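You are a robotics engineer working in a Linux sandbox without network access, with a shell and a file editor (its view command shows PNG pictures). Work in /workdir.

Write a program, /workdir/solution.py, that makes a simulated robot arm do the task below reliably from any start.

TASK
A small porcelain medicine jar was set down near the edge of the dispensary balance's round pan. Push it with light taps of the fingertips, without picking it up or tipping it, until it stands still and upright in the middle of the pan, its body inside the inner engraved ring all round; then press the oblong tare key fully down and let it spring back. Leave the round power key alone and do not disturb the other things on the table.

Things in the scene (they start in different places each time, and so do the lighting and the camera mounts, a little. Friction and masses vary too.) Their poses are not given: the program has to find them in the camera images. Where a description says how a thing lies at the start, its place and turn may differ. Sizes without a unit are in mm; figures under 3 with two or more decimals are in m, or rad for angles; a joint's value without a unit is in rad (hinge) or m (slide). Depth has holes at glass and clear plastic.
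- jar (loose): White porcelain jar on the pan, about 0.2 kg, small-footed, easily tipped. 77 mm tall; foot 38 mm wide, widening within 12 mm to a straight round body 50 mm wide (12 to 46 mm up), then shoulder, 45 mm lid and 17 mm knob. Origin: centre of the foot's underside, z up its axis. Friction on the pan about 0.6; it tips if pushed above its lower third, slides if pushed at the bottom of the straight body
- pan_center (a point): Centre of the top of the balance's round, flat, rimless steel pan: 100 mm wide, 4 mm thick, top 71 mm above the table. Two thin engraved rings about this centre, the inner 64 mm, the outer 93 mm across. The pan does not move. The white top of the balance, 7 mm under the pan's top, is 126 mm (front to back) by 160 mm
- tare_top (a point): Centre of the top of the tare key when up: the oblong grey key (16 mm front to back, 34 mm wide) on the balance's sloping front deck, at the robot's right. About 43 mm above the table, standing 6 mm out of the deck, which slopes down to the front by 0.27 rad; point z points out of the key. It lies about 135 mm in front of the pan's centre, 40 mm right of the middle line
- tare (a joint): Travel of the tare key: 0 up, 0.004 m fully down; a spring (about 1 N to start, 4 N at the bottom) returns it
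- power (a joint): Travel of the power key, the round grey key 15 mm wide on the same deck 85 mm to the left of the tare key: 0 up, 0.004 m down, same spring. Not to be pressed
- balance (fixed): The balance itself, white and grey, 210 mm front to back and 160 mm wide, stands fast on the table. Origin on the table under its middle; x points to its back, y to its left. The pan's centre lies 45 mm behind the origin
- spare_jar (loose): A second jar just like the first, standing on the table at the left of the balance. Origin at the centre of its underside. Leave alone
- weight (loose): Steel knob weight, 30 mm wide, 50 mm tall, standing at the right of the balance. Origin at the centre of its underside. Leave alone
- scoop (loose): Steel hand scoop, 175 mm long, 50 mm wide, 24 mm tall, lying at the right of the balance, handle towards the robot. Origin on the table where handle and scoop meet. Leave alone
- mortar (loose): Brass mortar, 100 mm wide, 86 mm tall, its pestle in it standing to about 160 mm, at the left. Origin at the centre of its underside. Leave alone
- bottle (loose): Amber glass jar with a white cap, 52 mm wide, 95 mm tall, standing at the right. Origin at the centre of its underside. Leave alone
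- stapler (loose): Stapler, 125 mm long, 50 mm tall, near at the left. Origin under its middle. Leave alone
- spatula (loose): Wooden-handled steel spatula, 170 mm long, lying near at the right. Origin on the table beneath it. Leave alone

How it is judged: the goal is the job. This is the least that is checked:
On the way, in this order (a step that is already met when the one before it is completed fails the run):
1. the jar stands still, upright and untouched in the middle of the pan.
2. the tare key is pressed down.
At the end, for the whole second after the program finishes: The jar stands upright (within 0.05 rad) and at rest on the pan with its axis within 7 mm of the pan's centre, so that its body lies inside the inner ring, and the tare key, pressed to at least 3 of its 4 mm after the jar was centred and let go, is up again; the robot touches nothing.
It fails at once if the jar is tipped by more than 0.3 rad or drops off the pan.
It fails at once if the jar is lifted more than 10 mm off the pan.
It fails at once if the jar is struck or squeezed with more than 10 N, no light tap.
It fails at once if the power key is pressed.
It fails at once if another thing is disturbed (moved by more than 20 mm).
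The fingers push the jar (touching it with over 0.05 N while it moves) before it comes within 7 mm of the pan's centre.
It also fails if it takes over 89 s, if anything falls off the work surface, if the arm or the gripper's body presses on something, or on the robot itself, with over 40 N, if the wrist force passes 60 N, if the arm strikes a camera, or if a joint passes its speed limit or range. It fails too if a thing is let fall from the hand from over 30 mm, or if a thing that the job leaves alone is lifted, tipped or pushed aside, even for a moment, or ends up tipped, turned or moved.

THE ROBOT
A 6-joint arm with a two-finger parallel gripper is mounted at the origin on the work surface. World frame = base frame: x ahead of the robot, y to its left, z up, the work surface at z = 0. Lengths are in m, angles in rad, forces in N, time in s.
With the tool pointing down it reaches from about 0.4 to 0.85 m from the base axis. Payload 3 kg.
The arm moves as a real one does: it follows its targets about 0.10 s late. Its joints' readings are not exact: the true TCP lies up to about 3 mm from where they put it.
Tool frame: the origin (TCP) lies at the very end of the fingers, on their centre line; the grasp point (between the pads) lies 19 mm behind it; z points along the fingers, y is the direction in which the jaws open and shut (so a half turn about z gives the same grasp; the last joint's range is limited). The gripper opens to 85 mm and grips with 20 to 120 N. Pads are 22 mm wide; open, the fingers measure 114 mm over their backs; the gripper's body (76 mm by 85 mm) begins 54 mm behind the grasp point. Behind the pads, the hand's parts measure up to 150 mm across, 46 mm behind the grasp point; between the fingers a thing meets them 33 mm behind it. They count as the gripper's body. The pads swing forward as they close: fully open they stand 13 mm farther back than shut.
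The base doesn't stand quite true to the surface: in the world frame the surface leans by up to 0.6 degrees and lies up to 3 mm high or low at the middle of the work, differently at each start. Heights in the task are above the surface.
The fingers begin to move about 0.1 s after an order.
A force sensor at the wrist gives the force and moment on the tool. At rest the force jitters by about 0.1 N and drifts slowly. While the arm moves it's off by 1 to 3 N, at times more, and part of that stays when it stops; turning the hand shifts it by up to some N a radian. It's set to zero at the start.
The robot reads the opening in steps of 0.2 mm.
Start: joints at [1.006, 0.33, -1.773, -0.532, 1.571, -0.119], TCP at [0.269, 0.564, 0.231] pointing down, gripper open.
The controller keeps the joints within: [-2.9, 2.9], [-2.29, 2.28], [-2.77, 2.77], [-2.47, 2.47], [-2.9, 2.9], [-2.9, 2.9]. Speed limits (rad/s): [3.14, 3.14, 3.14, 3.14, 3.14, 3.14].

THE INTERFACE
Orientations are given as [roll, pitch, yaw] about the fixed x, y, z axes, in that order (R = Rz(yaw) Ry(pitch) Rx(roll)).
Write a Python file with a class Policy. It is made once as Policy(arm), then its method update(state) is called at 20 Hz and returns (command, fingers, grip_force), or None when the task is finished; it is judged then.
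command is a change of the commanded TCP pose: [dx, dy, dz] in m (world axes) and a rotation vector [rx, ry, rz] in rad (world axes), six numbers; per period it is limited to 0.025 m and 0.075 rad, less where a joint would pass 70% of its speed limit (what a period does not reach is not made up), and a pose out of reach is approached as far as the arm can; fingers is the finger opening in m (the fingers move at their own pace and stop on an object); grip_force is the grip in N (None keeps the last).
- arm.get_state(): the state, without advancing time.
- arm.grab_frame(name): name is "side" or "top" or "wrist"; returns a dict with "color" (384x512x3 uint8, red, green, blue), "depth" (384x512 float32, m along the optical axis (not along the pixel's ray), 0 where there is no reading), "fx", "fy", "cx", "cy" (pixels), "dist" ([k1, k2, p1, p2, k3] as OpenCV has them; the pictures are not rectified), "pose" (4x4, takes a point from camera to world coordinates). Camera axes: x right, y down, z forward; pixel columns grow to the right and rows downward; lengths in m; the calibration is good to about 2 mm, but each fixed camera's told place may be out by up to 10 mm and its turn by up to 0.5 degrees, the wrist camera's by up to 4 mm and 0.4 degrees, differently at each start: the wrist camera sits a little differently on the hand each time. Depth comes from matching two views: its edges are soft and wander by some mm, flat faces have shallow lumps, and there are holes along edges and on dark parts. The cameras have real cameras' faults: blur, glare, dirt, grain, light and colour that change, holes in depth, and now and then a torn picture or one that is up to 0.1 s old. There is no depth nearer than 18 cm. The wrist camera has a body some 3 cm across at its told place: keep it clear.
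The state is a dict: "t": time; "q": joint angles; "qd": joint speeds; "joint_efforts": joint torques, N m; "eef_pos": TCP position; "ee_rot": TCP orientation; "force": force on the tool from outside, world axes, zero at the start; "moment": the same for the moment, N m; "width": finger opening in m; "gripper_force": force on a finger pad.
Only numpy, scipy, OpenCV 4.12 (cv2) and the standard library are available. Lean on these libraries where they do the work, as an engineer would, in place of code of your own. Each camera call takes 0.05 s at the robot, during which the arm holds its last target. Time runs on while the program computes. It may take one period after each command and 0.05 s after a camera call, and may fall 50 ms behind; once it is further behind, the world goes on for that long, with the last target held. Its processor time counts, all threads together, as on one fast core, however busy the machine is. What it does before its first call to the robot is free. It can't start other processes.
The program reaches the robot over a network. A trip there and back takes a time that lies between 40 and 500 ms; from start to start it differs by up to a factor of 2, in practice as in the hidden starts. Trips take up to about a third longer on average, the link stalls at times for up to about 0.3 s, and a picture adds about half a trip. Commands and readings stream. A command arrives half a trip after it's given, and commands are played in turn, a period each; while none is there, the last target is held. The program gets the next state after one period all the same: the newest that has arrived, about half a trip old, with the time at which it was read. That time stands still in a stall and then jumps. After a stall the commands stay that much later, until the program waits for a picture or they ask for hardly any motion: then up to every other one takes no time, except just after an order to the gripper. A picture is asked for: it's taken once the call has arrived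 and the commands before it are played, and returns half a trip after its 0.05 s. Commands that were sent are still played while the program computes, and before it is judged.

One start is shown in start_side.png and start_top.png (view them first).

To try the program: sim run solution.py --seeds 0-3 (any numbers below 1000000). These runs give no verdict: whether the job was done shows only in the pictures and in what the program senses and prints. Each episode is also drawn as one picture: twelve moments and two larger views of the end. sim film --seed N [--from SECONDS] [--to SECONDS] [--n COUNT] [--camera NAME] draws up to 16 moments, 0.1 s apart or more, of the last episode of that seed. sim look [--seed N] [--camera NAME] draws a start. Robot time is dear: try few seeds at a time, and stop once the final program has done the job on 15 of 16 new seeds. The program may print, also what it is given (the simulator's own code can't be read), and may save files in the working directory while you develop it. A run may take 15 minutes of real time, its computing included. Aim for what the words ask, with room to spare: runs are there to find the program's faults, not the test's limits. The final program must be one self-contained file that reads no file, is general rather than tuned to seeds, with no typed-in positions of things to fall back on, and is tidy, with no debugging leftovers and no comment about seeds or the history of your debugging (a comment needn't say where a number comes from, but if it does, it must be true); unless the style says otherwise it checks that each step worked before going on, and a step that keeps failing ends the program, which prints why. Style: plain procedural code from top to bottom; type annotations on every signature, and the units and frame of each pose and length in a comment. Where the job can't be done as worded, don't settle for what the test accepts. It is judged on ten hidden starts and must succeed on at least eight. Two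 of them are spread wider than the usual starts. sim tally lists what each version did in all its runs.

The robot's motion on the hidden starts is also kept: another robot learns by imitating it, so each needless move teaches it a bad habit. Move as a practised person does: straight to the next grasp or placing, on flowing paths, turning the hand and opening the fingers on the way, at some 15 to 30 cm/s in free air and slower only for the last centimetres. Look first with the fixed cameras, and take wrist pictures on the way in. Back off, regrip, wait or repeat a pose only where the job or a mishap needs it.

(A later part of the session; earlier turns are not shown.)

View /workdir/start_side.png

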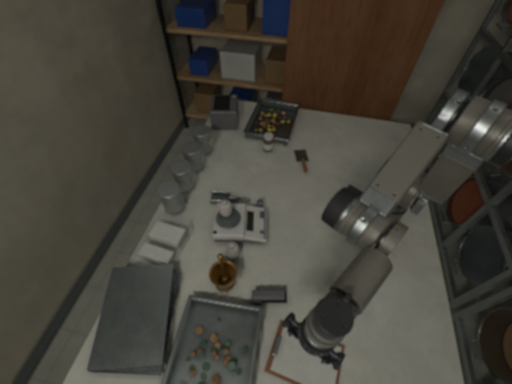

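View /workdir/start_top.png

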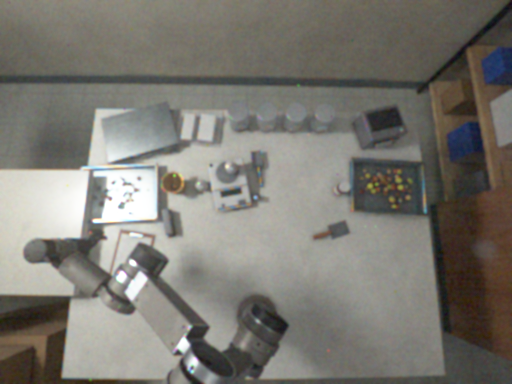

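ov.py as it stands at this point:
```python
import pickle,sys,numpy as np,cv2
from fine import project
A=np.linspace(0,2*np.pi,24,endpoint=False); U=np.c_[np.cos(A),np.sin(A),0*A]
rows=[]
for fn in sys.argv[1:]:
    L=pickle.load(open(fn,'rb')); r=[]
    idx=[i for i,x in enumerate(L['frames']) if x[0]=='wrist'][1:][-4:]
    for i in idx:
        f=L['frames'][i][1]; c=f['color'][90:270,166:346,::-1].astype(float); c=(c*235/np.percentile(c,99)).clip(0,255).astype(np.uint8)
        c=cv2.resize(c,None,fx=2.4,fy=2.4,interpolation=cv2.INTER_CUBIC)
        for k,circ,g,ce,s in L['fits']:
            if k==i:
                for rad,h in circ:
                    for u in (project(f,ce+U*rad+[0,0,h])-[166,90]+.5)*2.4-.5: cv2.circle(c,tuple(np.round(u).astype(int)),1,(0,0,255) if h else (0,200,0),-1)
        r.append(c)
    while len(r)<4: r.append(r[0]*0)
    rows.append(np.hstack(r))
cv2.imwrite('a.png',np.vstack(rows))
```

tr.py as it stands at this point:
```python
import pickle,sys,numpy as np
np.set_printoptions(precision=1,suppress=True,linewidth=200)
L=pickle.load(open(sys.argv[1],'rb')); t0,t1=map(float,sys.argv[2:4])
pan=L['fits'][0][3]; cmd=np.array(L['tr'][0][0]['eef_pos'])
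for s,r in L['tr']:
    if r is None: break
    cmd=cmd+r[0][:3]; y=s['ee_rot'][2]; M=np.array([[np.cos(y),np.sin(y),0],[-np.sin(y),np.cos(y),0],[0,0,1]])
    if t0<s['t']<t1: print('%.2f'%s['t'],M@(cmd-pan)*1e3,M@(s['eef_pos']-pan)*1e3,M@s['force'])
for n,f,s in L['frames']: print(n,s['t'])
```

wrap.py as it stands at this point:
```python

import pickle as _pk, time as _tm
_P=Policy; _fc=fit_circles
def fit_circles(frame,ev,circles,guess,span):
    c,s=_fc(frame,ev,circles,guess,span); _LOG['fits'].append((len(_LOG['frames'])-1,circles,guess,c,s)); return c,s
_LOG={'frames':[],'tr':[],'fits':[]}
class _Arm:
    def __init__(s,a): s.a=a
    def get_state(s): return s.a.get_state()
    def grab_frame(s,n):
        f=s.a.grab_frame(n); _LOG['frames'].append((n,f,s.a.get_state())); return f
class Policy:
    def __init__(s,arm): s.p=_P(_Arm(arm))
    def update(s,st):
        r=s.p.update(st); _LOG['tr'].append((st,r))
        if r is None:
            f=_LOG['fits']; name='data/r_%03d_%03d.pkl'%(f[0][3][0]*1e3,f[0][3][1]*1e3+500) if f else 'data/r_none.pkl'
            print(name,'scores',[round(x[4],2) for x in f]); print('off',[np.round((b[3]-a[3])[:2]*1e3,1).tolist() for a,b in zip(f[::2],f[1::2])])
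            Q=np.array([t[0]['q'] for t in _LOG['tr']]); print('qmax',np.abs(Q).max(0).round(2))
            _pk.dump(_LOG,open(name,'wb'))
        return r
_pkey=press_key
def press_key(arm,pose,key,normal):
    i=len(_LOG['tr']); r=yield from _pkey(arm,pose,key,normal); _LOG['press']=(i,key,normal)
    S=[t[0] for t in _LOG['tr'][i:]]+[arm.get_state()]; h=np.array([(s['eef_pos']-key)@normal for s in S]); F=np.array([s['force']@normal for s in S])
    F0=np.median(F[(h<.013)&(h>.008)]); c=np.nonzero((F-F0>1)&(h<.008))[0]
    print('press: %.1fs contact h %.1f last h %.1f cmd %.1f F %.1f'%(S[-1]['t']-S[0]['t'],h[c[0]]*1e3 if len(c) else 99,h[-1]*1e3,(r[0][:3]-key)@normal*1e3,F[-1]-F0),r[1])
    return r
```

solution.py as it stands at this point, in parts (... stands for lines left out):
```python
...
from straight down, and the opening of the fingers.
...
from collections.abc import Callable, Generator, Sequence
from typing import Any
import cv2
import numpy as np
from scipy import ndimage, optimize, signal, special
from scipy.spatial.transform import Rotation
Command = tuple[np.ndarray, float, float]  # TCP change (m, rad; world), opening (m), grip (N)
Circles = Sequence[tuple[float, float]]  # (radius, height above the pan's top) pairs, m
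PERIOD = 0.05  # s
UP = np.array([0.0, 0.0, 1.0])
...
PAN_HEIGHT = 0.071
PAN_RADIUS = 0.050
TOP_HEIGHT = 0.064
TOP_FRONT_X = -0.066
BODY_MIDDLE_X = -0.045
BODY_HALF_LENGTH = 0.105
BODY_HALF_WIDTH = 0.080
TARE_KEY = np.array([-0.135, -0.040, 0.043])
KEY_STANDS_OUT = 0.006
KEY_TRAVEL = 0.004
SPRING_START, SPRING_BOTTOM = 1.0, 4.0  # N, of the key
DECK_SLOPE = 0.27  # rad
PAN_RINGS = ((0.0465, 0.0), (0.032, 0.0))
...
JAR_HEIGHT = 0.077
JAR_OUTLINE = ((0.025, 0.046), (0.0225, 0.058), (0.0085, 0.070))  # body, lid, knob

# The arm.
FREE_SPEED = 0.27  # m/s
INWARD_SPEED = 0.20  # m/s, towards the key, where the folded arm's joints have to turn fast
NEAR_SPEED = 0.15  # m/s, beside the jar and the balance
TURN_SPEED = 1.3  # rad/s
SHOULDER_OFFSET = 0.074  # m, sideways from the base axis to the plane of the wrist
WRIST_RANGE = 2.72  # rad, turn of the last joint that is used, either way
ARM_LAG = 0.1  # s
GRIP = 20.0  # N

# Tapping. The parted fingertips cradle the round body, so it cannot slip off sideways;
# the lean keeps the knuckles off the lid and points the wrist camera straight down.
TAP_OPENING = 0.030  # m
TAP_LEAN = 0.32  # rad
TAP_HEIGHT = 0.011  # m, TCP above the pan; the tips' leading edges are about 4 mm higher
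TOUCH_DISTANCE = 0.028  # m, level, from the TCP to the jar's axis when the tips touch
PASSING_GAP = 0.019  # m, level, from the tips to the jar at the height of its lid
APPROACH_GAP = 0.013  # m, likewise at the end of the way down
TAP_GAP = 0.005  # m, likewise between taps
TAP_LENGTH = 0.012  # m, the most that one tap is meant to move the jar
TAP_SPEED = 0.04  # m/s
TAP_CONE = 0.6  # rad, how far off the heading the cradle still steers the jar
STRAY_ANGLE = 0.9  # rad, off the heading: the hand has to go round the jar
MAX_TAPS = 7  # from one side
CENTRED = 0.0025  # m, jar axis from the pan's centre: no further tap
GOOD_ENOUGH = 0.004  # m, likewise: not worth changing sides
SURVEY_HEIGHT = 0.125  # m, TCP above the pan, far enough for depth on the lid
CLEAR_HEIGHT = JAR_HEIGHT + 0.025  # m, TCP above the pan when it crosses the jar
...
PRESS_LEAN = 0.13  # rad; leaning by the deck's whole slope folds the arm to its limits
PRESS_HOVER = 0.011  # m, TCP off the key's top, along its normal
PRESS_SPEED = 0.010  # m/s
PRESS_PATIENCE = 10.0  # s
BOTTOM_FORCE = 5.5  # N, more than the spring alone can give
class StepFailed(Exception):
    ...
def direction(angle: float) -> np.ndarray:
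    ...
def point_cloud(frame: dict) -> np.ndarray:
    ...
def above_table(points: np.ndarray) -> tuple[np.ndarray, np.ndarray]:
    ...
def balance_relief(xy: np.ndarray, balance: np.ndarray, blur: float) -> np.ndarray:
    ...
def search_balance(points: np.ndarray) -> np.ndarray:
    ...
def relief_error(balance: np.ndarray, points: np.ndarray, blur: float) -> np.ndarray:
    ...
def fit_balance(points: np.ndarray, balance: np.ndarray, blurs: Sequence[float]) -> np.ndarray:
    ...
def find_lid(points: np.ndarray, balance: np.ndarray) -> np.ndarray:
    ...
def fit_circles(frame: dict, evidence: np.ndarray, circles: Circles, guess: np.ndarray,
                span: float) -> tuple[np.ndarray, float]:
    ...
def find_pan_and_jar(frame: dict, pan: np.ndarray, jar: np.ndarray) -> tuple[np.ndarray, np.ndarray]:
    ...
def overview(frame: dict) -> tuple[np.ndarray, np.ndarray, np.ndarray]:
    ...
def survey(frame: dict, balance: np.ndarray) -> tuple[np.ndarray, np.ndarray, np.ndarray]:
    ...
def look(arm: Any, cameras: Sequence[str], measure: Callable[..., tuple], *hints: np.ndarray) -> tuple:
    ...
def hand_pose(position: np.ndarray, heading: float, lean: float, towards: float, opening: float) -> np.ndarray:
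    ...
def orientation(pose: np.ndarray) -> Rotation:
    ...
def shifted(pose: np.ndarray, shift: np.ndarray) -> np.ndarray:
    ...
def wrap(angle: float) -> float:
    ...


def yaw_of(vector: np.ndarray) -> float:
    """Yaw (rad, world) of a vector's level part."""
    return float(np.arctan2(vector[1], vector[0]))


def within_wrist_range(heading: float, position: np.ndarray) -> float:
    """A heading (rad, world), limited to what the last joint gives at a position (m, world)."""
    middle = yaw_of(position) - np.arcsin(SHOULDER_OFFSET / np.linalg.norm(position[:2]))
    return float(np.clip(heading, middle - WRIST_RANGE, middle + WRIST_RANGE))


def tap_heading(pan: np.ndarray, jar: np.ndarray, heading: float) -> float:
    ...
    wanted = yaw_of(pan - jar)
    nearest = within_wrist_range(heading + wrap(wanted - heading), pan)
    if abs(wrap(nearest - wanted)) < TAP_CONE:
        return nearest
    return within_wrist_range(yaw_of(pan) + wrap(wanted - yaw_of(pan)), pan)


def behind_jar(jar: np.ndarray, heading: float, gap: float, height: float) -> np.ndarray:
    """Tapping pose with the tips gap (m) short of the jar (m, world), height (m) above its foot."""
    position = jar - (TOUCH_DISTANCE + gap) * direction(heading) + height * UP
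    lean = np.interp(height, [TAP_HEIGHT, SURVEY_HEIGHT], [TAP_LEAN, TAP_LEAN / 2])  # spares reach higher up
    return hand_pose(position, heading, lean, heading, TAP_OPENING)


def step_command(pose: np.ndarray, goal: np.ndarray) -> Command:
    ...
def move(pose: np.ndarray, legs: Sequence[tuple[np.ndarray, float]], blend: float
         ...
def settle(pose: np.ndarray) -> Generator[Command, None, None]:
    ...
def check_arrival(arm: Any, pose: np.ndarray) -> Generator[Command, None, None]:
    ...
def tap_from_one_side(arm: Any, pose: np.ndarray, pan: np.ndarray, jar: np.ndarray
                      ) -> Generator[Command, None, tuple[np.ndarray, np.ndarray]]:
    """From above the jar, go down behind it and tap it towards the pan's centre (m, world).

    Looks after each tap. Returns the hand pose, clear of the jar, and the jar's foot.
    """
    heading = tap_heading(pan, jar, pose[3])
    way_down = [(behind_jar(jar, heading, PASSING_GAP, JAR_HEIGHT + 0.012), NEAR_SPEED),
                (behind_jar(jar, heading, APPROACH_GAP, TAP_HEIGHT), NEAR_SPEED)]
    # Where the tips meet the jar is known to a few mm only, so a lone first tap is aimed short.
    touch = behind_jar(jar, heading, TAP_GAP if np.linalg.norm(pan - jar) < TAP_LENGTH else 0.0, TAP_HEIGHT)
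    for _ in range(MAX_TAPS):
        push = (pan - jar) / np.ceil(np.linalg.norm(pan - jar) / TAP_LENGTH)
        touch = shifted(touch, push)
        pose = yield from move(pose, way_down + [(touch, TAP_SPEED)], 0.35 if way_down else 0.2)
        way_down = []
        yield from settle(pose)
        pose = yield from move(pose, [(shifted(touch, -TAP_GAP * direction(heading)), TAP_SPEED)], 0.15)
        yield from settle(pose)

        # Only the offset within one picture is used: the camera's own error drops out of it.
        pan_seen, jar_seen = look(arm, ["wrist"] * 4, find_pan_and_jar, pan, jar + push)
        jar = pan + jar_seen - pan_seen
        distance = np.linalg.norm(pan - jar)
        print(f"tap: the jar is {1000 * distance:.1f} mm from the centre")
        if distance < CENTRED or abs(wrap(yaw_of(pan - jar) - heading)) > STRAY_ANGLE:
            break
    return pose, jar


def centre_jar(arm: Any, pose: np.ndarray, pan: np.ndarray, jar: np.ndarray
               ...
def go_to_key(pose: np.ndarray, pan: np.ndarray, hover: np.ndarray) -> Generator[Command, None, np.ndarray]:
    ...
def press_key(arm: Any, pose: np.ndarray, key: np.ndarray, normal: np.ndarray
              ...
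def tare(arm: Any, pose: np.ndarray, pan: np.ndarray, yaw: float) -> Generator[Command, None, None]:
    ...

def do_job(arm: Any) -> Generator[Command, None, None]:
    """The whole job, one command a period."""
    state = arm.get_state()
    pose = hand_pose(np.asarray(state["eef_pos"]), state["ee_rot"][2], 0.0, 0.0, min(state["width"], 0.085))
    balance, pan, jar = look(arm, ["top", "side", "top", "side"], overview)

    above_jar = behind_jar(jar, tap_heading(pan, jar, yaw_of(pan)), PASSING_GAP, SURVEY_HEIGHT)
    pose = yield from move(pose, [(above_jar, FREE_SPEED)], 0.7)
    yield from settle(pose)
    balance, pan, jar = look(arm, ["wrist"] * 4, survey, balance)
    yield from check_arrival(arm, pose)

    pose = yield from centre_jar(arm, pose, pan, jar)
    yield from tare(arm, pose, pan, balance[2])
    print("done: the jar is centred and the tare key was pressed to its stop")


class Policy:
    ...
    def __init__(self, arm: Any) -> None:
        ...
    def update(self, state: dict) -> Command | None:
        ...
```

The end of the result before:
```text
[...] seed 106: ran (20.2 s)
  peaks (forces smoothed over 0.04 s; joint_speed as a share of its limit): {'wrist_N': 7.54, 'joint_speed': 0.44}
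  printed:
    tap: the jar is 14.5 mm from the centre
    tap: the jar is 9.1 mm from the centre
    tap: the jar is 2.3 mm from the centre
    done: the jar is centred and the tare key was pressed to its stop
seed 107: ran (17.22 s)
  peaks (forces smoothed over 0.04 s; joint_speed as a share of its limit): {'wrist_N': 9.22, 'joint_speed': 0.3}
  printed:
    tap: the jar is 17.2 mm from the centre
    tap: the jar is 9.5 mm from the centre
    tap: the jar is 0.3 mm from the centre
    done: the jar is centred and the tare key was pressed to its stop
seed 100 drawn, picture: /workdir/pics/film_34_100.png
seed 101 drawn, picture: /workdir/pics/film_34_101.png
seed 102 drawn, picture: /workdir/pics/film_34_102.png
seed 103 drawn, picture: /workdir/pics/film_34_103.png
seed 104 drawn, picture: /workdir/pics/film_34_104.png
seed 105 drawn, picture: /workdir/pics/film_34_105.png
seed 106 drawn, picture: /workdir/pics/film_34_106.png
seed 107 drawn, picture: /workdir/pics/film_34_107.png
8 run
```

```bash
cd /workdir; sim film --seed 105 --from 6 --to 21 --n 16 --camera wrist
```

View /workdir/pics/film_34_105.png

```text
picture: /workdir/pics/part_0_105.png
```

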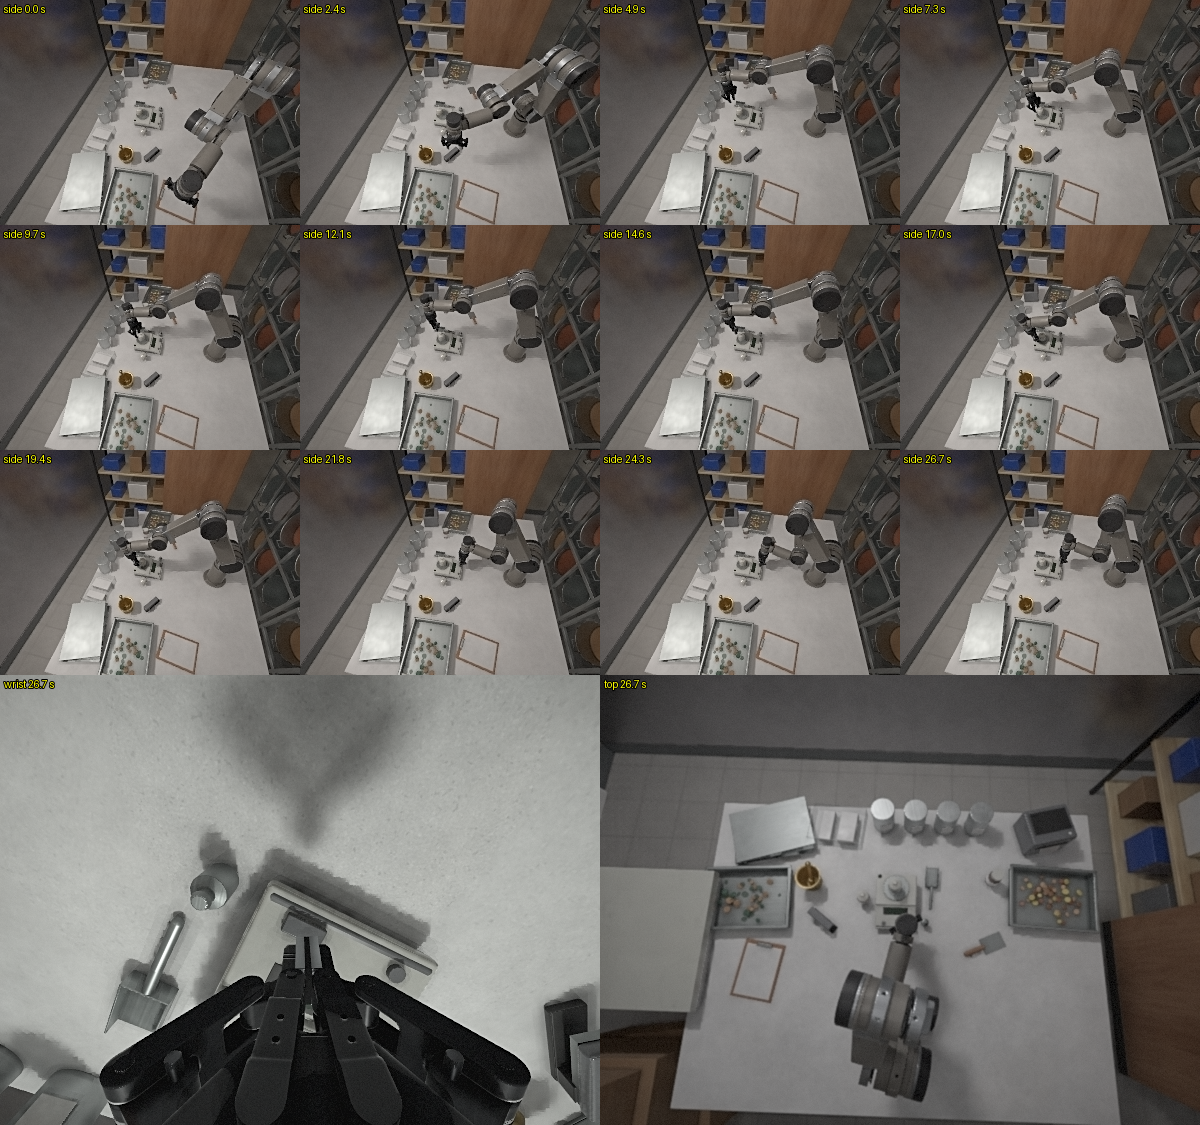

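View /workdir/pics/part_0_105.png

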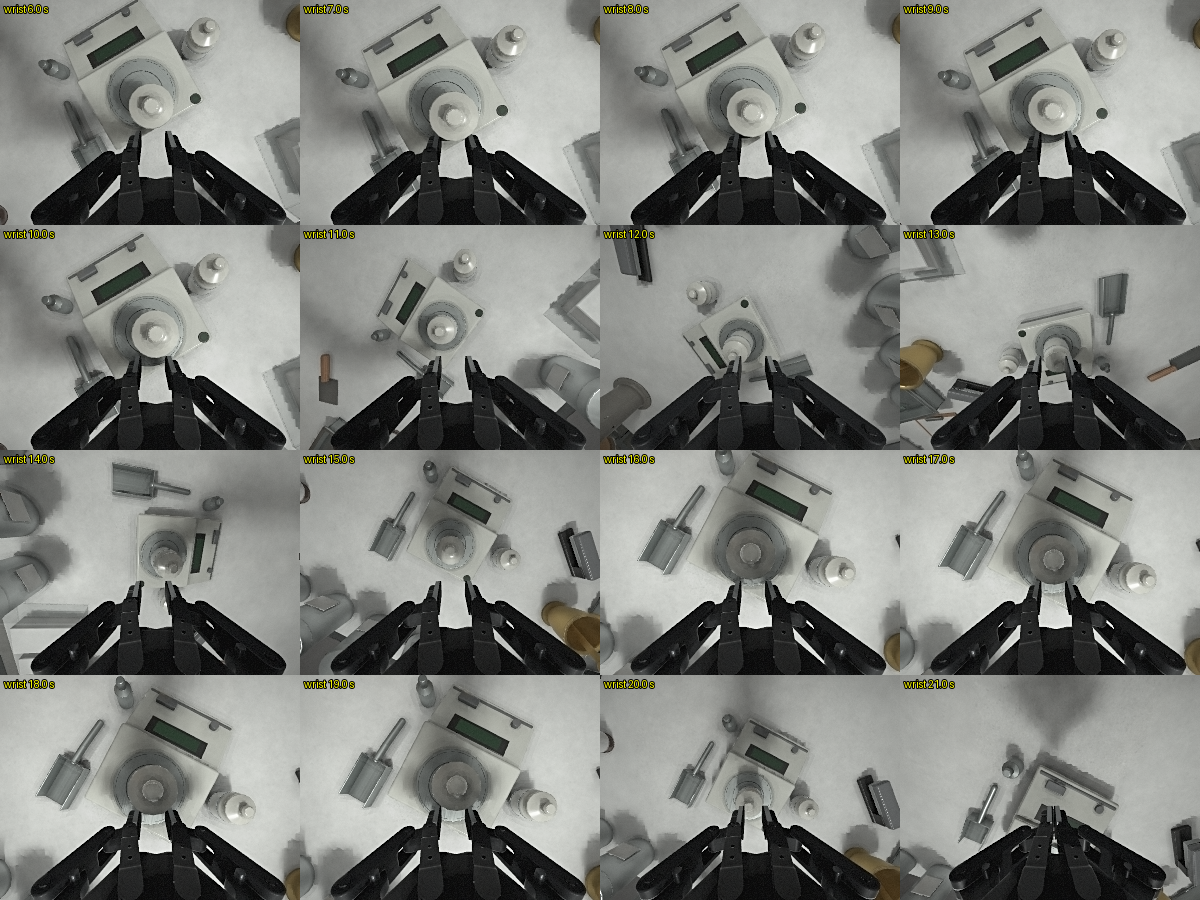

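```bash
cd /workdir; mv data/r_* old/; cat solution.py > dev.py; sed -e "s/^            f=_LOG\['fits'\]; name/            f=_LOG['fits']; name/" wrap.py >> dev.py; sim run dev.py --seeds 105; python ov.py data/r_*; python tr.py data/r_* 5.5 10.5 | awk 'NR%2==0'; python - <<'E'
import pickle,glob,numpy as np,solution as S,cv2
L=pickle.load(open(glob.glob('data/r_*')[0],'rb'))
b,p,j=S.overview(L['frames'][0][1]); print(p,j,S.yaw_of(p-j)); b,p,j=S.survey(L['frames'][1][1],b); print(p,j,S.yaw_of(p-j),L['frames'][2][2]['ee_rot'],L['frames'][2][2]['q'])
cv2.imwrite('b.png',cv2.resize(np.hstack([L['frames'][i][1]['color'][90:290,156:356,::-1] for i in(2,3,4)]),None,fx=2.8,fy=2.8))
E
```

View /workdir/b.png

```text
seed 105: ran (18.91 s, 0.06 s of it while the program computed)
  peaks (forces smoothed over 0.04 s; joint_speed as a share of its limit): {'wrist_N': 11.79, 'joint_speed': 0.56}
  printed:
    tap: the jar is 17.7 mm from the centre
    tap: the jar is 9.2 mm from the centre
    tap: the jar is 3.3 mm from the centre
    press: 3.5s contact h 3.0 last h -1.1 cmd -2.1 F 5.7 True
    done: the jar is centred and the tare key was pressed to its stop
    data/r_572_529.pkl scores [0.4, 0.39, 0.32, 0.36, 0.3, 0.33]
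    off [[17.5, 2.4], [8.6, 3.4], [-0.4, 3.3]]
    qmax [1.01 0.73 2.65 1.92 1.68 2.81]
seed 105 drawn, picture: /workdir/pics/film_35_105.png
1 run
5.57 [-60.4 -14.2  12.4] [-70.7 -17.   97.3] [-0.4  1.1  0.3]
5.67 [-56.9 -13.6  11. ] [-68.7 -15.3  82.5] [0.  0.6 0.1]
5.76 [-53.1 -12.7  11. ] [-67.4 -15.   69.2] [-0.3  1.1  0.3]
5.90 [-49.3 -11.7  11. ] [-64.  -14.5  47.3] [-0.4  0.6  0.2]
6.00 [-45.6 -10.8  11. ] [-61.1 -13.9  32.1] [ 0.6  1.8 -1.3]
6.08 [-42.9 -10.1  11. ] [-61.3 -14.4  23.5] [-0.3  0.3  0.1]
6.19 [-41.8  -9.9  11. ] [-60.2 -14.4  14.2] [ 0.5  0.6 -0.8]
6.28 [-41.8  -9.8  11. ] [-61.1 -15.   13.7] [-1.1  0.6  1.8]
6.37 [-42.2  -9.8  11. ] [-57.2 -13.7   9.9] [ 0.   0.6 -0.9]
6.48 [-45.1  -9.9  11. ] [-51.9 -11.8   8.8] [0.3 0.9 0.1]
6.58 [-46.8  -9.8  11. ] [-48.3 -10.5   9.9] [-0.3  0.9 -0.4]
6.69 [-46.8  -9.8  11. ] [-45.1  -9.3  10.7] [-0.7  0.9  0.1]
7.58 [-45.7  -9.4  11. ] [-47.  -10.1  12.1] [-0.   0.8  0.3]
7.65 [-42.5  -8.   11. ] [-47.  -10.1  11.9] [0.  0.7 0.2]
7.79 [-39.   -6.5  11. ] [-47.  -10.1  11.8] [0.1 0.7 0.2]
7.89 [-35.8  -5.1  11. ] [-47.  -10.1  11.7] [-0.1  0.8  0.1]
7.98 [-34.7  -4.6  11. ] [-46.9 -10.1  11.6] [-0.   0.9  0.2]
8.08 [-34.7  -4.6  11. ] [-47.  -10.1  11.6] [0.1 0.9 0.3]
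8.19 [-36.3  -4.6  11. ] [-46.9 -10.1  11.6] [0.  0.8 0.2]
8.21 [-39.3  -4.6  11. ] [-47.  -10.1  11.6] [0.  0.8 0.2]
8.31 [-39.7  -4.6  11. ] [-46.2  -9.8  11. ] [-0.1  0.9  1. ]
8.45 [-39.5  -4.5  11. ] [-39.7  -7.3   8.7] [-0.4  0.2 -0.7]
9.33 [-37.4  -2.9  11. ] [-38.9  -6.5  12.3] [-0.   0.7  0.1]
9.47 [-34.2  -0.9  11. ] [-38.9  -6.5  11.9] [-0.1  0.5  0.2]
9.55 [-31.1   1.1  11. ] [-39.   -6.3  11.8] [0.2 0.3 0.2]
9.65 [-29.    2.4  11. ] [-39.3  -5.6  11.7] [ 0.   0.8 -0. ]
9.77 [-28.8   2.5  11. ] [-39.6  -5.2  11.6] [-0.   0.6  0.4]
9.89 [-29.2   2.5  11. ] [-39.8  -4.7  11.6] [-0.   0.7  0.3]
9.93 [-32.1   2.5  11. ] [-39.9  -4.6  11.6] [-0.1  0.5  0.2]
10.03 [-33.8   2.5  11. ] [-37.9  -3.3   9.8] [-0.8 -0.2 -0.4]
10.13 [-33.8   2.5  11. ] [-33.6  -1.    8.7] [0.1 0.9 0.1]
top 0.525
wrist 7.5333
wrist 11.05
[0.58060127 0.03896983 0.071     ] [0.60730734 0.03862772 0.071     ] 3.128782886610906
[0.57096137 0.0301325  0.07193019] [0.59886407 0.03272685 0.07193019] -3.0488805649027046 [ 3.1405667  -0.31856455  2.64153065] [-0.13570649  0.62831376 -1.63225419 -0.39120891  1.68360321 -2.79405612]
```

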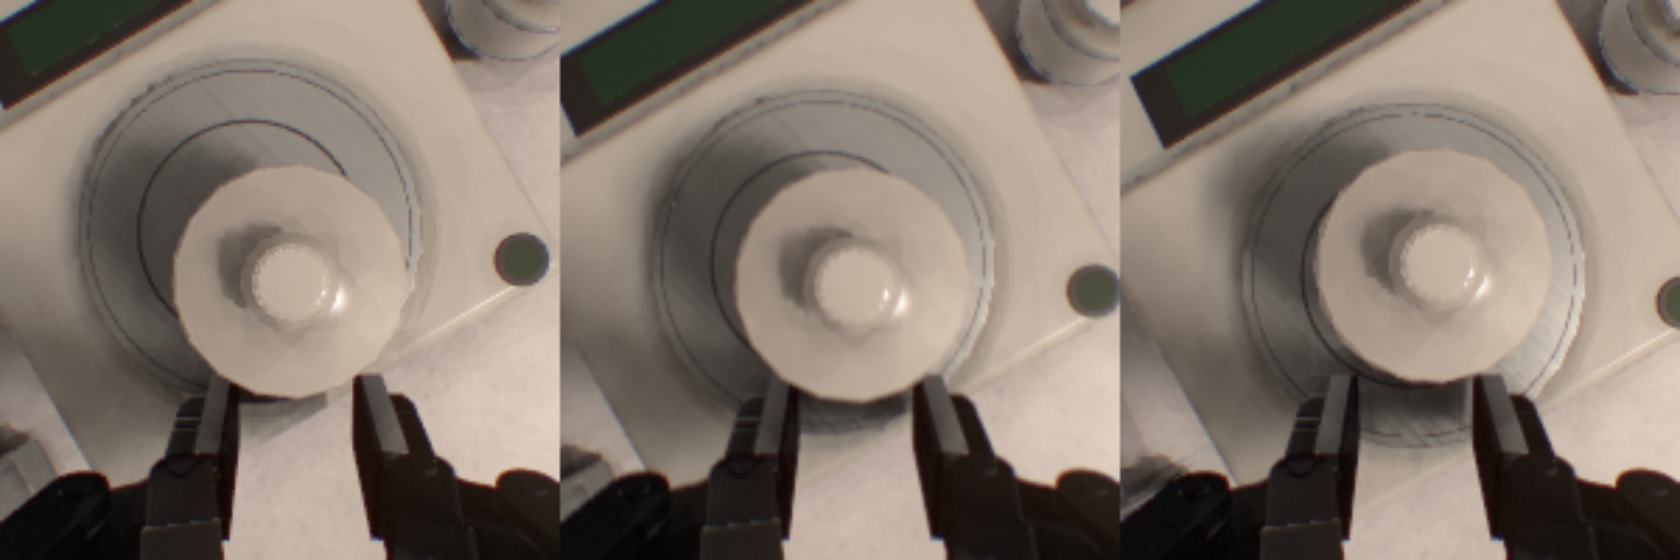

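```bash
cd /workdir; mv data/r_* old/; python - <<'E'
s=open('solution.py').read()
def rep(a,b):
    global s
    assert s.count(a)==1,a
    s=s.replace(a,b)
a=s.index("def within_wrist_range"); b=s.index("def behind_jar")
s=s[:a]+'''def middle_heading(position: np.ndarray) -> float:
    """The heading (rad, world) with the last joint at zero, at a position (m, world)."""
    return yaw_of(position) - float(np.arcsin(SHOULDER_OFFSET / np.linalg.norm(position[:2])))


def within_wrist_range(heading: float, position: np.ndarray) -> float:
    """A heading (rad, world), limited to what the last joint gives at a position (m, world)."""
    middle = middle_heading(position)
    return float(np.clip(heading, middle - WRIST_RANGE, middle + WRIST_RANGE))


def tap_heading(pan: np.ndarray, jar: np.ndarray, heading: float) -> float:
    """Heading (rad, world) for tapping jar to pan (m, world), if possible near the given one."""
    wanted = yaw_of(pan - jar)
    nearest = within_wrist_range(heading + wrap(wanted - heading), pan)
    if abs(wrap(nearest - wanted)) < TAP_CONE:
        return nearest
    middle = middle_heading(pan)
    return within_wrist_range(middle + wrap(wanted - middle), pan)


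'''+s[b:]
rep("tap_heading(pan, jar, yaw_of(pan))","tap_heading(pan, jar, middle_heading(pan))")
rep('''        touch = shifted(touch, push)
        pose = yield from move(pose, way_down + [(touch, TAP_SPEED)], 0.35 if way_down else 0.2)
''','''        # The tips come up squarely, so that both meet the jar, and only then steer it.
        stroke = [(touch, TAP_SPEED), (shifted(touch, push), TAP_SPEED)]
        pose = touch = yield from move(pose, way_down + stroke, 0.35 if way_down else 0.2)
''')
rep("WRIST_RANGE = 2.72","WRIST_RANGE = 2.75")
rep("TAP_OPENING = 0.030","TAP_OPENING = 0.033")
rep("TOUCH_DISTANCE = 0.028","TOUCH_DISTANCE = 0.027")
open('solution.py','w').write(s)
E
python clr.py | tail -4; cat solution.py wrap.py > dev.py; echo "WRIST_RANGE=2.46" >> dev.py; sim run dev.py --seeds 105;  python - <<'E'
import pickle,glob,numpy as np,solution as S,cv2
L=pickle.load(open(glob.glob('data/r_*')[0],'rb'))
b,p,j=S.overview(L['frames'][0][1]); b,p,j=S.survey(L['frames'][1][1],b); print(p-j,S.yaw_of(p-j),L['frames'][2][2]['ee_rot'])
E
```

```text
2.4 first 2.2 min after 0.2s 5.0 top 0.173  2.1s
2.7 first 2.2 min after 0.2s 5.0 top 0.173  2.1s
3.0 first 2.2 min after 0.2s 5.0 top 0.173  2.1s
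[(125, 58), (124, 57), (121, 55), (116, 51), (110, 47), (103, 42), (96, 37), (89, 32), (82, 26), (75, 20), (68, 16), (61, 15), (54, 13), (46, 11), (39, 11), (32, 10), (25, 10), (19, 9), (15, 8), (12, 7), (11, 6), (11, 4), (11, 3), (11, 1), (11, 0), (11, 0), (11, 0), (11, 0), (11, 0)]
seed 105: ran (20.11 s, 0.05 s of it while the program computed)
  peaks (forces smoothed over 0.04 s; joint_speed as a share of its limit): {'wrist_N': 7.49, 'joint_speed': 0.5}
  printed:
    tap: the jar is 14.7 mm from the centre
    tap: the jar is 7.2 mm from the centre
    tap: the jar is 1.7 mm from the centre
    press: 4.0s contact h 2.9 last h -1.2 cmd -1.9 F 6.6 True
    done: the jar is centred and the tare key was pressed to its stop
    data/r_570_529.pkl scores [0.38, 0.48, 0.36, 0.5, 0.21, 0.5]
    off [[14.7, -0.0], [7.2, -0.6], [0.1, -1.7]]
    qmax [1.01 0.74 2.66 1.94 1.6  2.6 ]
seed 105 drawn, picture: /workdir/pics/film_36_105.png
1 run
[-0.02795516 -0.00322671  0.        ] -3.0266766525399835 [-3.1400857  -0.31897372 -2.5416218 ]
```

```bash
cd /workdir; sim run solution.py --seeds 200-207 | grep -v drawn
```

```text
seed 200: ran (16.83 s)
  peaks (forces smoothed over 0.04 s; joint_speed as a share of its limit): {'wrist_N': 8.97, 'joint_speed': 0.43}
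  printed:
    tap: the jar is 10.5 mm from the centre
    tap: the jar is 0.5 mm from the centre
    done: the jar is centred and the tare key was pressed to its stop
seed 201: ran (18.21 s)
  peaks (forces smoothed over 0.04 s; joint_speed as a share of its limit): {'wrist_N': 7.28, 'joint_speed': 0.3}
  printed:
    tap: the jar is 18.0 mm from the centre
    tap: the jar is 9.2 mm from the centre
    tap: the jar is 0.0 mm from the centre
    done: the jar is centred and the tare key was pressed to its stop
seed 202: ran (17.67 s)
  peaks (forces smoothed over 0.04 s; joint_speed as a share of its limit): {'wrist_N': 10.46, 'joint_speed': 0.5}
  printed:
    tap: the jar is 12.6 mm from the centre
    tap: the jar is 6.8 mm from the centre
    tap: the jar is 0.3 mm from the centre
    done: the jar is centred and the tare key was pressed to its stop
seed 203: ran (19.94 s)
  peaks (forces smoothed over 0.04 s; joint_speed as a share of its limit): {'wrist_N': 8.49, 'joint_speed': 0.46}
  printed:
    tap: the jar is 17.0 mm from the centre
    tap: the jar is 9.2 mm from the centre
    tap: the jar is 1.9 mm from the centre
    done: the jar is centred and the tare key was pressed to its stop
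seed 204: ran (17.72 s)
  peaks (forces smoothed over 0.04 s; joint_speed as a share of its limit): {'wrist_N': 9.85, 'joint_speed': 0.41}
  printed:
    tap: the jar is 20.3 mm from the centre
    tap: the jar is 10.5 mm from the centre
    tap: the jar is 1.0 mm from the centre
    done: the jar is centred and the tare key was pressed to its stop
seed 205: ran (20.17 s)
  peaks (forces smoothed over 0.04 s; joint_speed as a share of its limit): {'wrist_N': 8.42, 'joint_speed': 0.3}
  printed:
    tap: the jar is 13.2 mm from the centre
    tap: the jar is 7.3 mm from the centre
    tap: the jar is 1.1 mm from the centre
    done: the jar is centred and the tare key was pressed to its stop
seed 206: ran (17.07 s)
  peaks (forces smoothed over 0.04 s; joint_speed as a share of its limit): {'wrist_N': 11.04, 'joint_speed': 0.24}
  printed:
    tap: the jar is 17.9 mm from the centre
    tap: the jar is 8.8 mm from the centre
    tap: the jar is 0.2 mm from the centre
    done: the jar is centred and the tare key was pressed to its stop
seed 207: ran (15.56 s)
  peaks (forces smoothed over 0.04 s; joint_speed as a share of its limit): {'wrist_N': 15.65, 'joint_speed': 0.32}
  printed:
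    tap: the jar is 15.0 mm from the centre
    tap: the jar is 7.2 mm from the centre
    tap: the jar is 0.5 mm from the centre
    done: the jar is centred and the tare key was pressed to its stop
8 run
```

```bash
cd /workdir; sim run solution.py --seeds 208-215 | grep -v drawn; sim tally; python - <<'E'
import cv2,glob,numpy as np
T=[]
for s in range(200,216):
    im=cv2.imread(sorted(glob.glob(f'pics/film_*_{s}.png'))[-1]); t=cv2.resize(im[675:,:600],None,fx=.75,fy=.75,interpolation=cv2.INTER_AREA); cv2.putText(t,str(s),(380,20),0,.6,(0,255,255),2); T.append(t)
cv2.imwrite('a.png',np.vstack([np.hstack(T[i:i+4]) for i in range(0,16,4)]))
E
```

View /workdir/a.png

```text
seed 208: ran (15.16 s)
  peaks (forces smoothed over 0.04 s; joint_speed as a share of its limit): {'wrist_N': 10.43, 'joint_speed': 0.28}
  printed:
    tap: the jar is 10.6 mm from the centre
    tap: the jar is 1.3 mm from the centre
    done: the jar is centred and the tare key was pressed to its stop
seed 209: ran (16.32 s)
  peaks (forces smoothed over 0.04 s; joint_speed as a share of its limit): {'wrist_N': 12.18, 'joint_speed': 0.46}
  printed:
    tap: the jar is 10.9 mm from the centre
    tap: the jar is 1.1 mm from the centre
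    done: the jar is centred and the tare key was pressed to its stop
seed 210: ran (17.21 s)
  peaks (forces smoothed over 0.04 s; joint_speed as a share of its limit): {'wrist_N': 12.84, 'joint_speed': 0.42}
  printed:
    tap: the jar is 20.8 mm from the centre
    tap: the jar is 10.8 mm from the centre
    tap: the jar is 0.5 mm from the centre
    done: the jar is centred and the tare key was pressed to its stop
seed 211: ran (17.02 s)
  peaks (forces smoothed over 0.04 s; joint_speed as a share of its limit): {'wrist_N': 9.58, 'joint_speed': 0.45}
  printed:
    tap: the jar is 8.1 mm from the centre
    tap: the jar is 1.9 mm from the centre
    done: the jar is centred and the tare key was pressed to its stop
seed 212: ran (18.11 s)
  peaks (forces smoothed over 0.04 s; joint_speed as a share of its limit): {'wrist_N': 11.14, 'joint_speed': 0.27}
  printed:
    tap: the jar is 15.9 mm from the centre
    tap: the jar is 8.8 mm from the centre
    tap: the jar is 1.1 mm from the centre
    done: the jar is centred and the tare key was pressed to its stop
seed 213: ran (16.34 s)
  peaks (forces smoothed over 0.04 s; joint_speed as a share of its limit): {'wrist_N': 14.25, 'joint_speed': 0.32}
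  printed:
    tap: the jar is 16.0 mm from the centre
    tap: the jar is 8.3 mm from the centre
    tap: the jar is 2.8 mm from the centre
    done: the jar is centred and the tare key was pressed to its stop
seed 214: ran (18.22 s)
  peaks (forces smoothed over 0.04 s; joint_speed as a share of its limit): {'wrist_N': 9.3, 'joint_speed': 0.24}
  printed:
    tap: the jar is 14.2 mm from the centre
    tap: the jar is 8.4 mm from the centre
    tap: the jar is 1.4 mm from the centre
    done: the jar is centred and the tare key was pressed to its stop
seed 215: ran (18.69 s)
  peaks (forces smoothed over 0.04 s; joint_speed as a share of its limit): {'wrist_N': 11.89, 'joint_speed': 0.35}
  printed:
    tap: the jar is 18.3 mm from the centre
    tap: the jar is 10.0 mm from the centre
    tap: the jar is 0.4 mm from the centre
    done: the jar is centred and the tare key was pressed to its stop
8 run
version 1, grab.py: 8 runs, on seeds 0-7; peak wrist force 0 N, highest fall 0 mm, largest shift of a thing to be left alone 0 mm
version 2, probe.py: 6 runs, on seeds 0-5; peak wrist force 1 N, highest fall 0 mm, largest shift of a thing to be left alone 0 mm
version 3, dev.py: 2 runs, on seeds 0-1; peak wrist force 54 N, highest fall 0 mm, largest shift of a thing to be left alone 0 mm
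version 4, dev.py: 4 runs, on seeds 2-5; peak wrist force 11 N, highest fall 0 mm, largest shift of a thing to be left alone 0 mm
version 5, dev.py: 5 runs, on seeds 6-10; peak wrist force 14 N, highest fall 0 mm, largest shift of a thing to be left alone 0 mm
version 6, dev.py: 1 runs, on seeds 11; peak wrist force 9 N, highest fall 0 mm, largest shift of a thing to be left alone 0 mm
version 7, solution.py: 8 runs, on seeds 100-107; peak wrist force 12 N, highest fall 0 mm, largest shift of a thing to be left alone 0 mm
version 8, dev.py: 1 runs, on seeds 105; peak wrist force 12 N, highest fall 0 mm, largest shift of a thing to be left alone 0 mm
version 9, dev.py: 1 runs, on seeds 105; peak wrist force 8 N, highest fall 0 mm, largest shift of a thing to be left alone 0 mm
version 10, solution.py as it stands: 16 runs, on seeds 200-215; peak wrist force 16 N, highest fall 0 mm, largest shift of a thing to be left alone 0 mm
```

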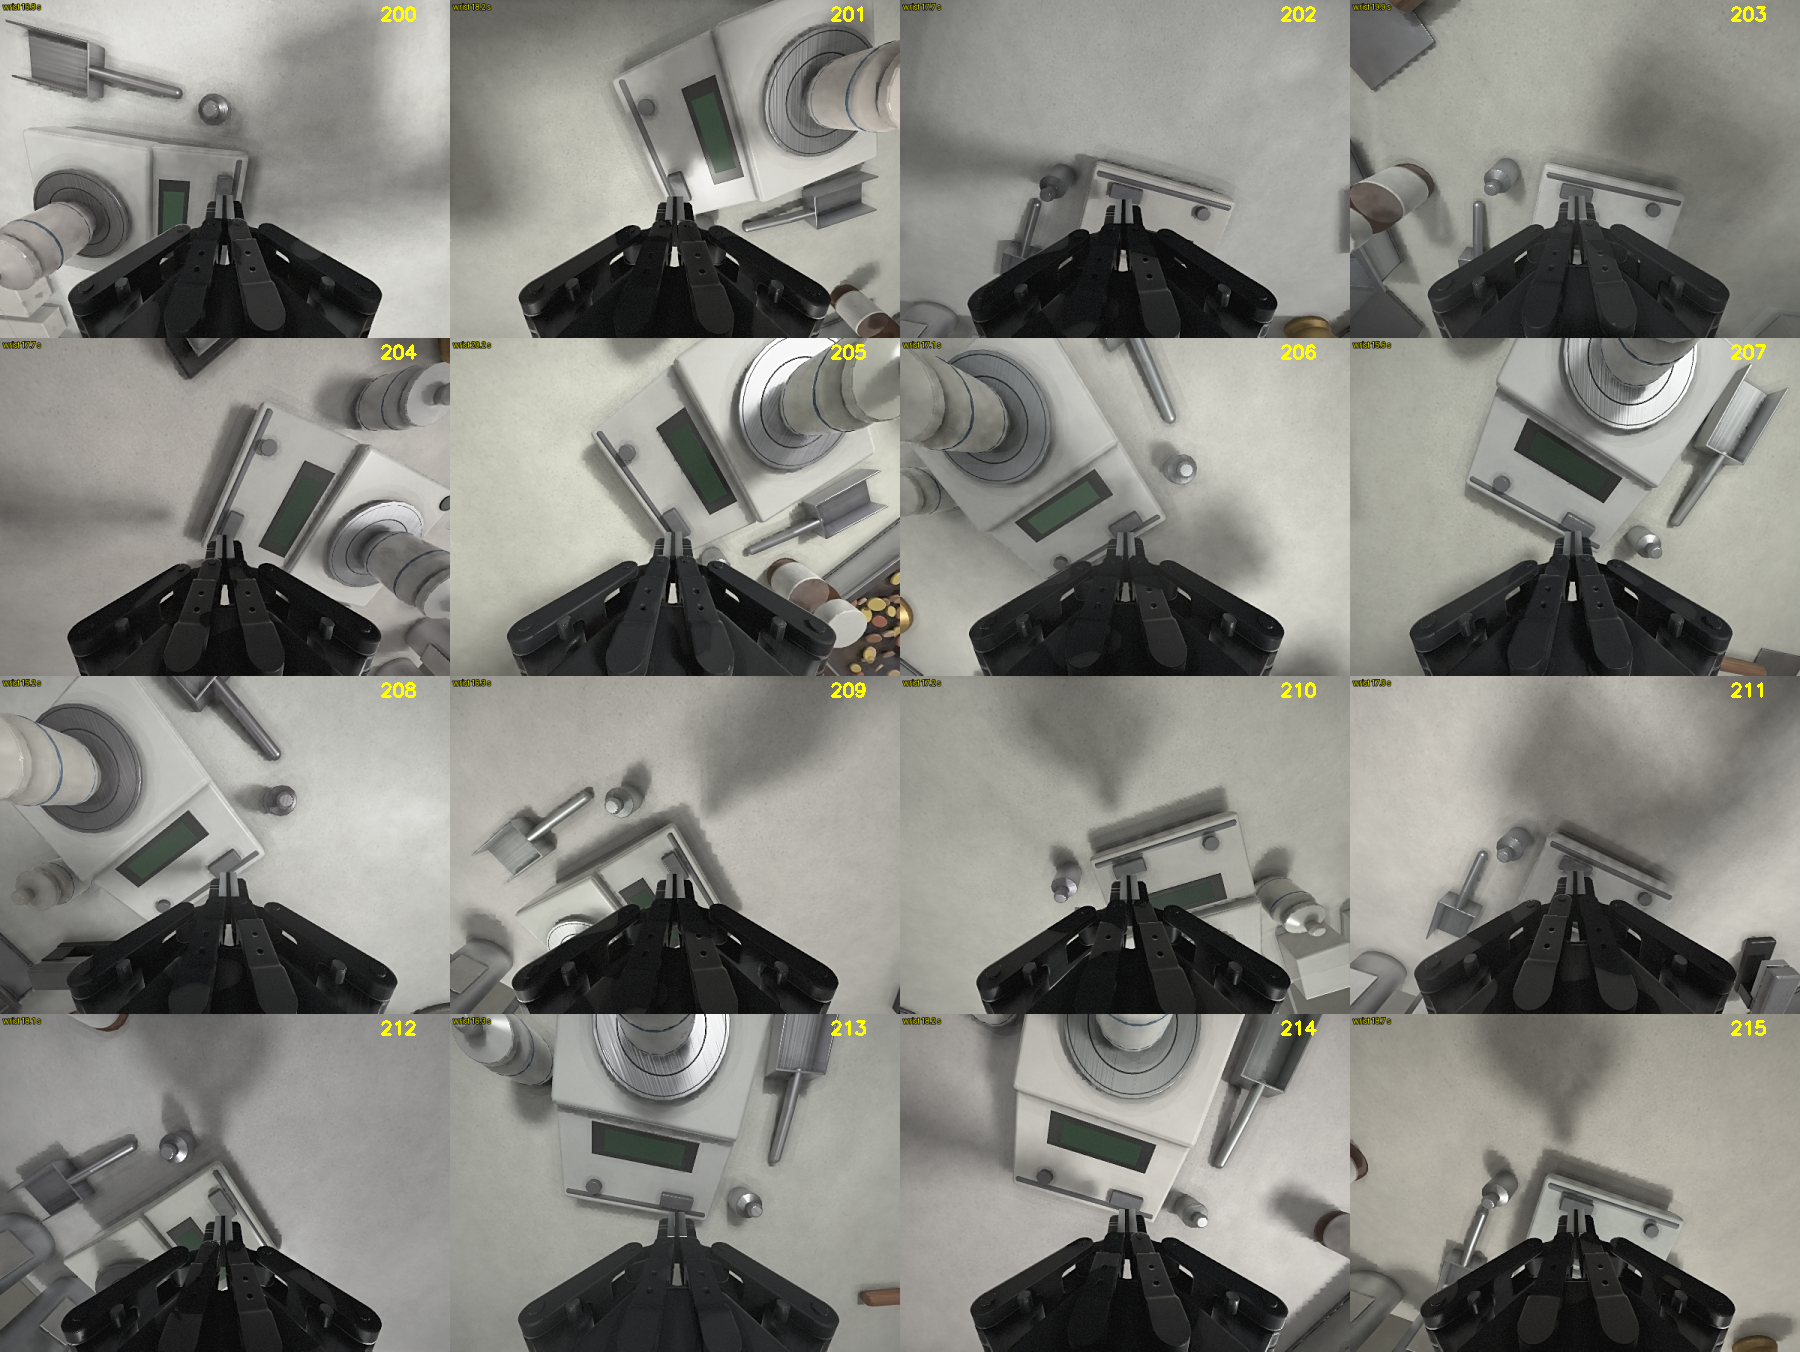

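```bash
cd /workdir; sim film --seed 210 --from 9.6 --to 12.6 --n 16 --camera wrist; cp $(ls -t pics/part_*_210.png | head -1) b.png; python - <<'E'
import cv2,glob,numpy as np
T=[]
for s in (202,203,209,210,211,212,215):
    im=cv2.imread(sorted(glob.glob(f'pics/film_*_{s}.png'))[-1]); T.append(cv2.resize(im[675+140:675+290,600+200:600+400],None,fx=2.2,fy=2.2,interpolation=cv2.INTER_CUBIC))
T.append(T[0]*0)
cv2.imwrite('a.png',np.vstack([np.hstack(T[:4]),np.hstack(T[4:])]))
E
```

View /workdir/b.png

View /workdir/a.png

```text
picture: /workdir/pics/part_1_210.png
```

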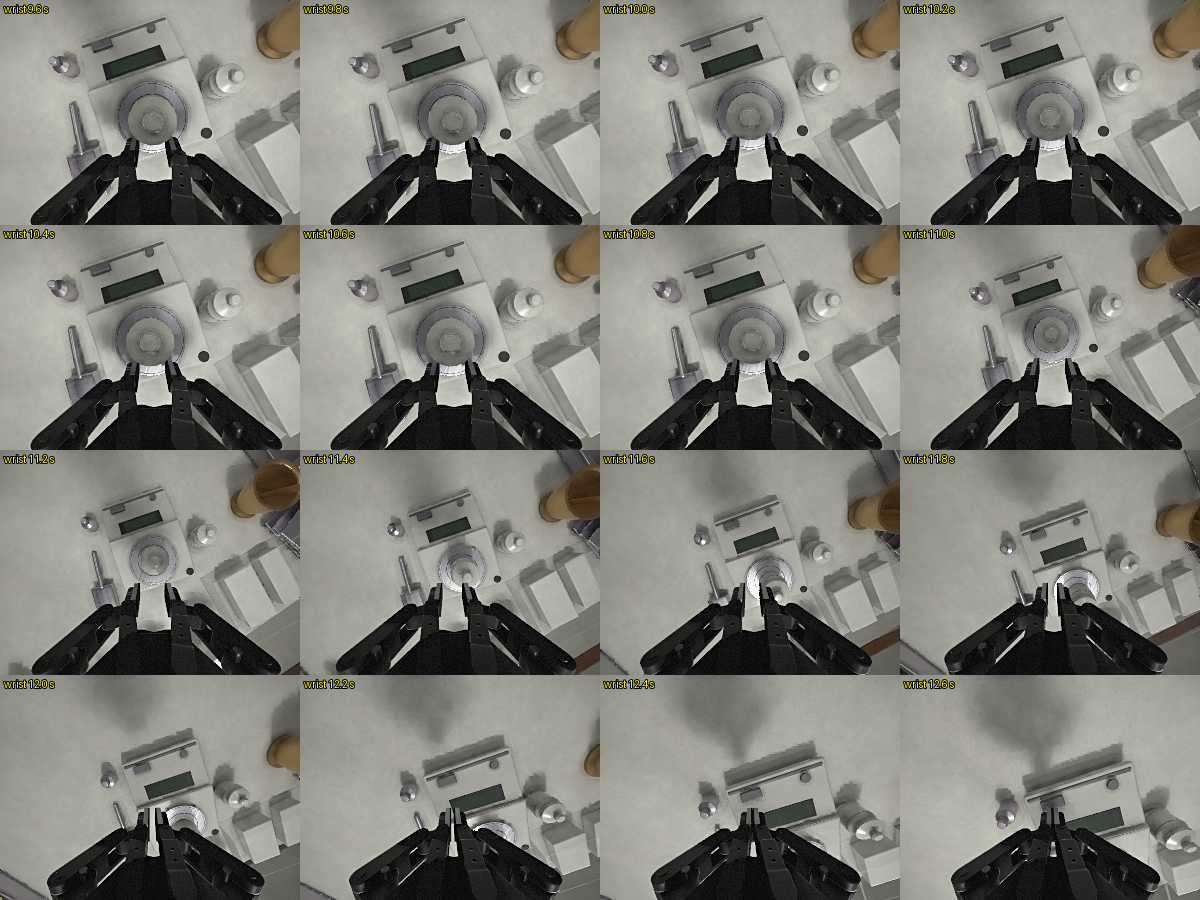

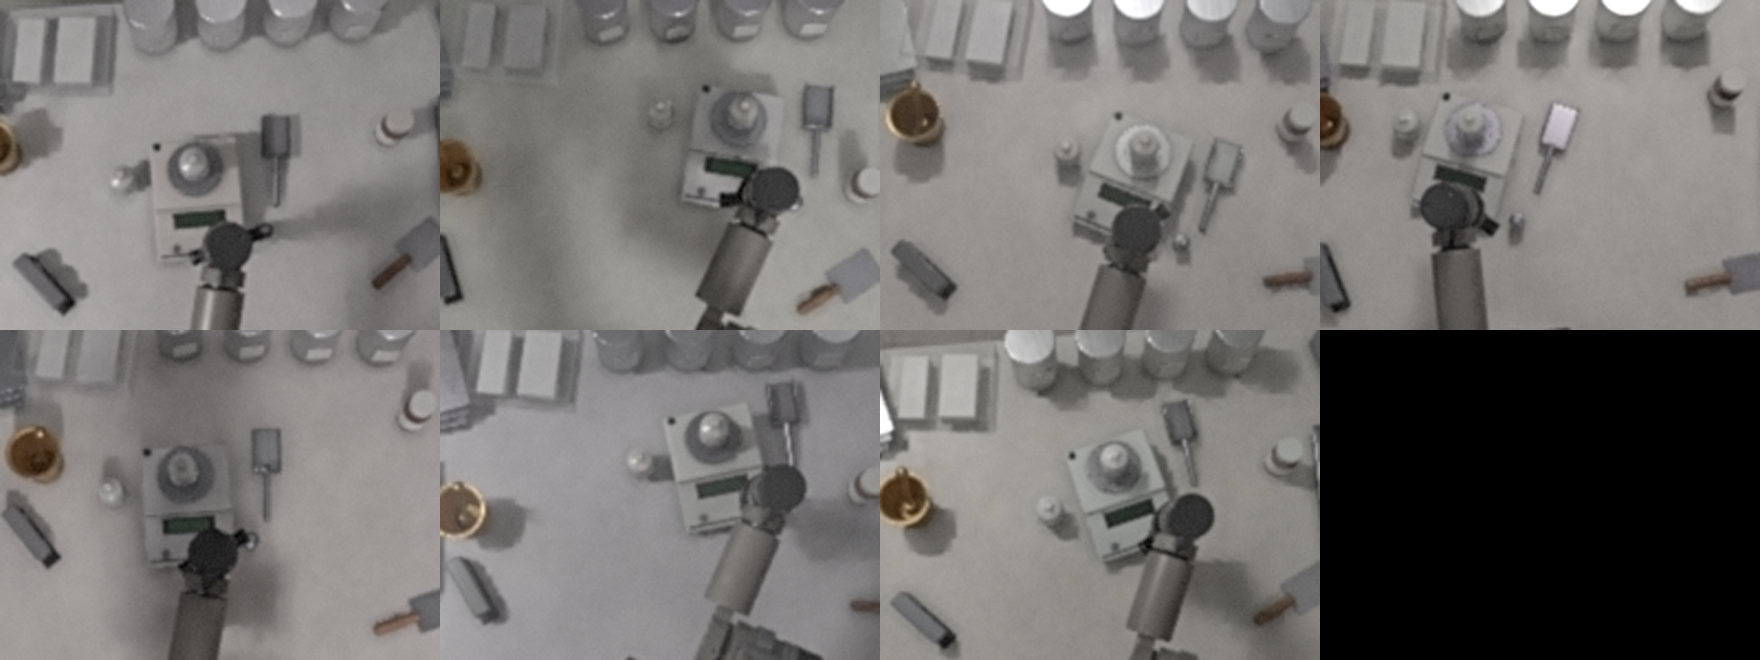

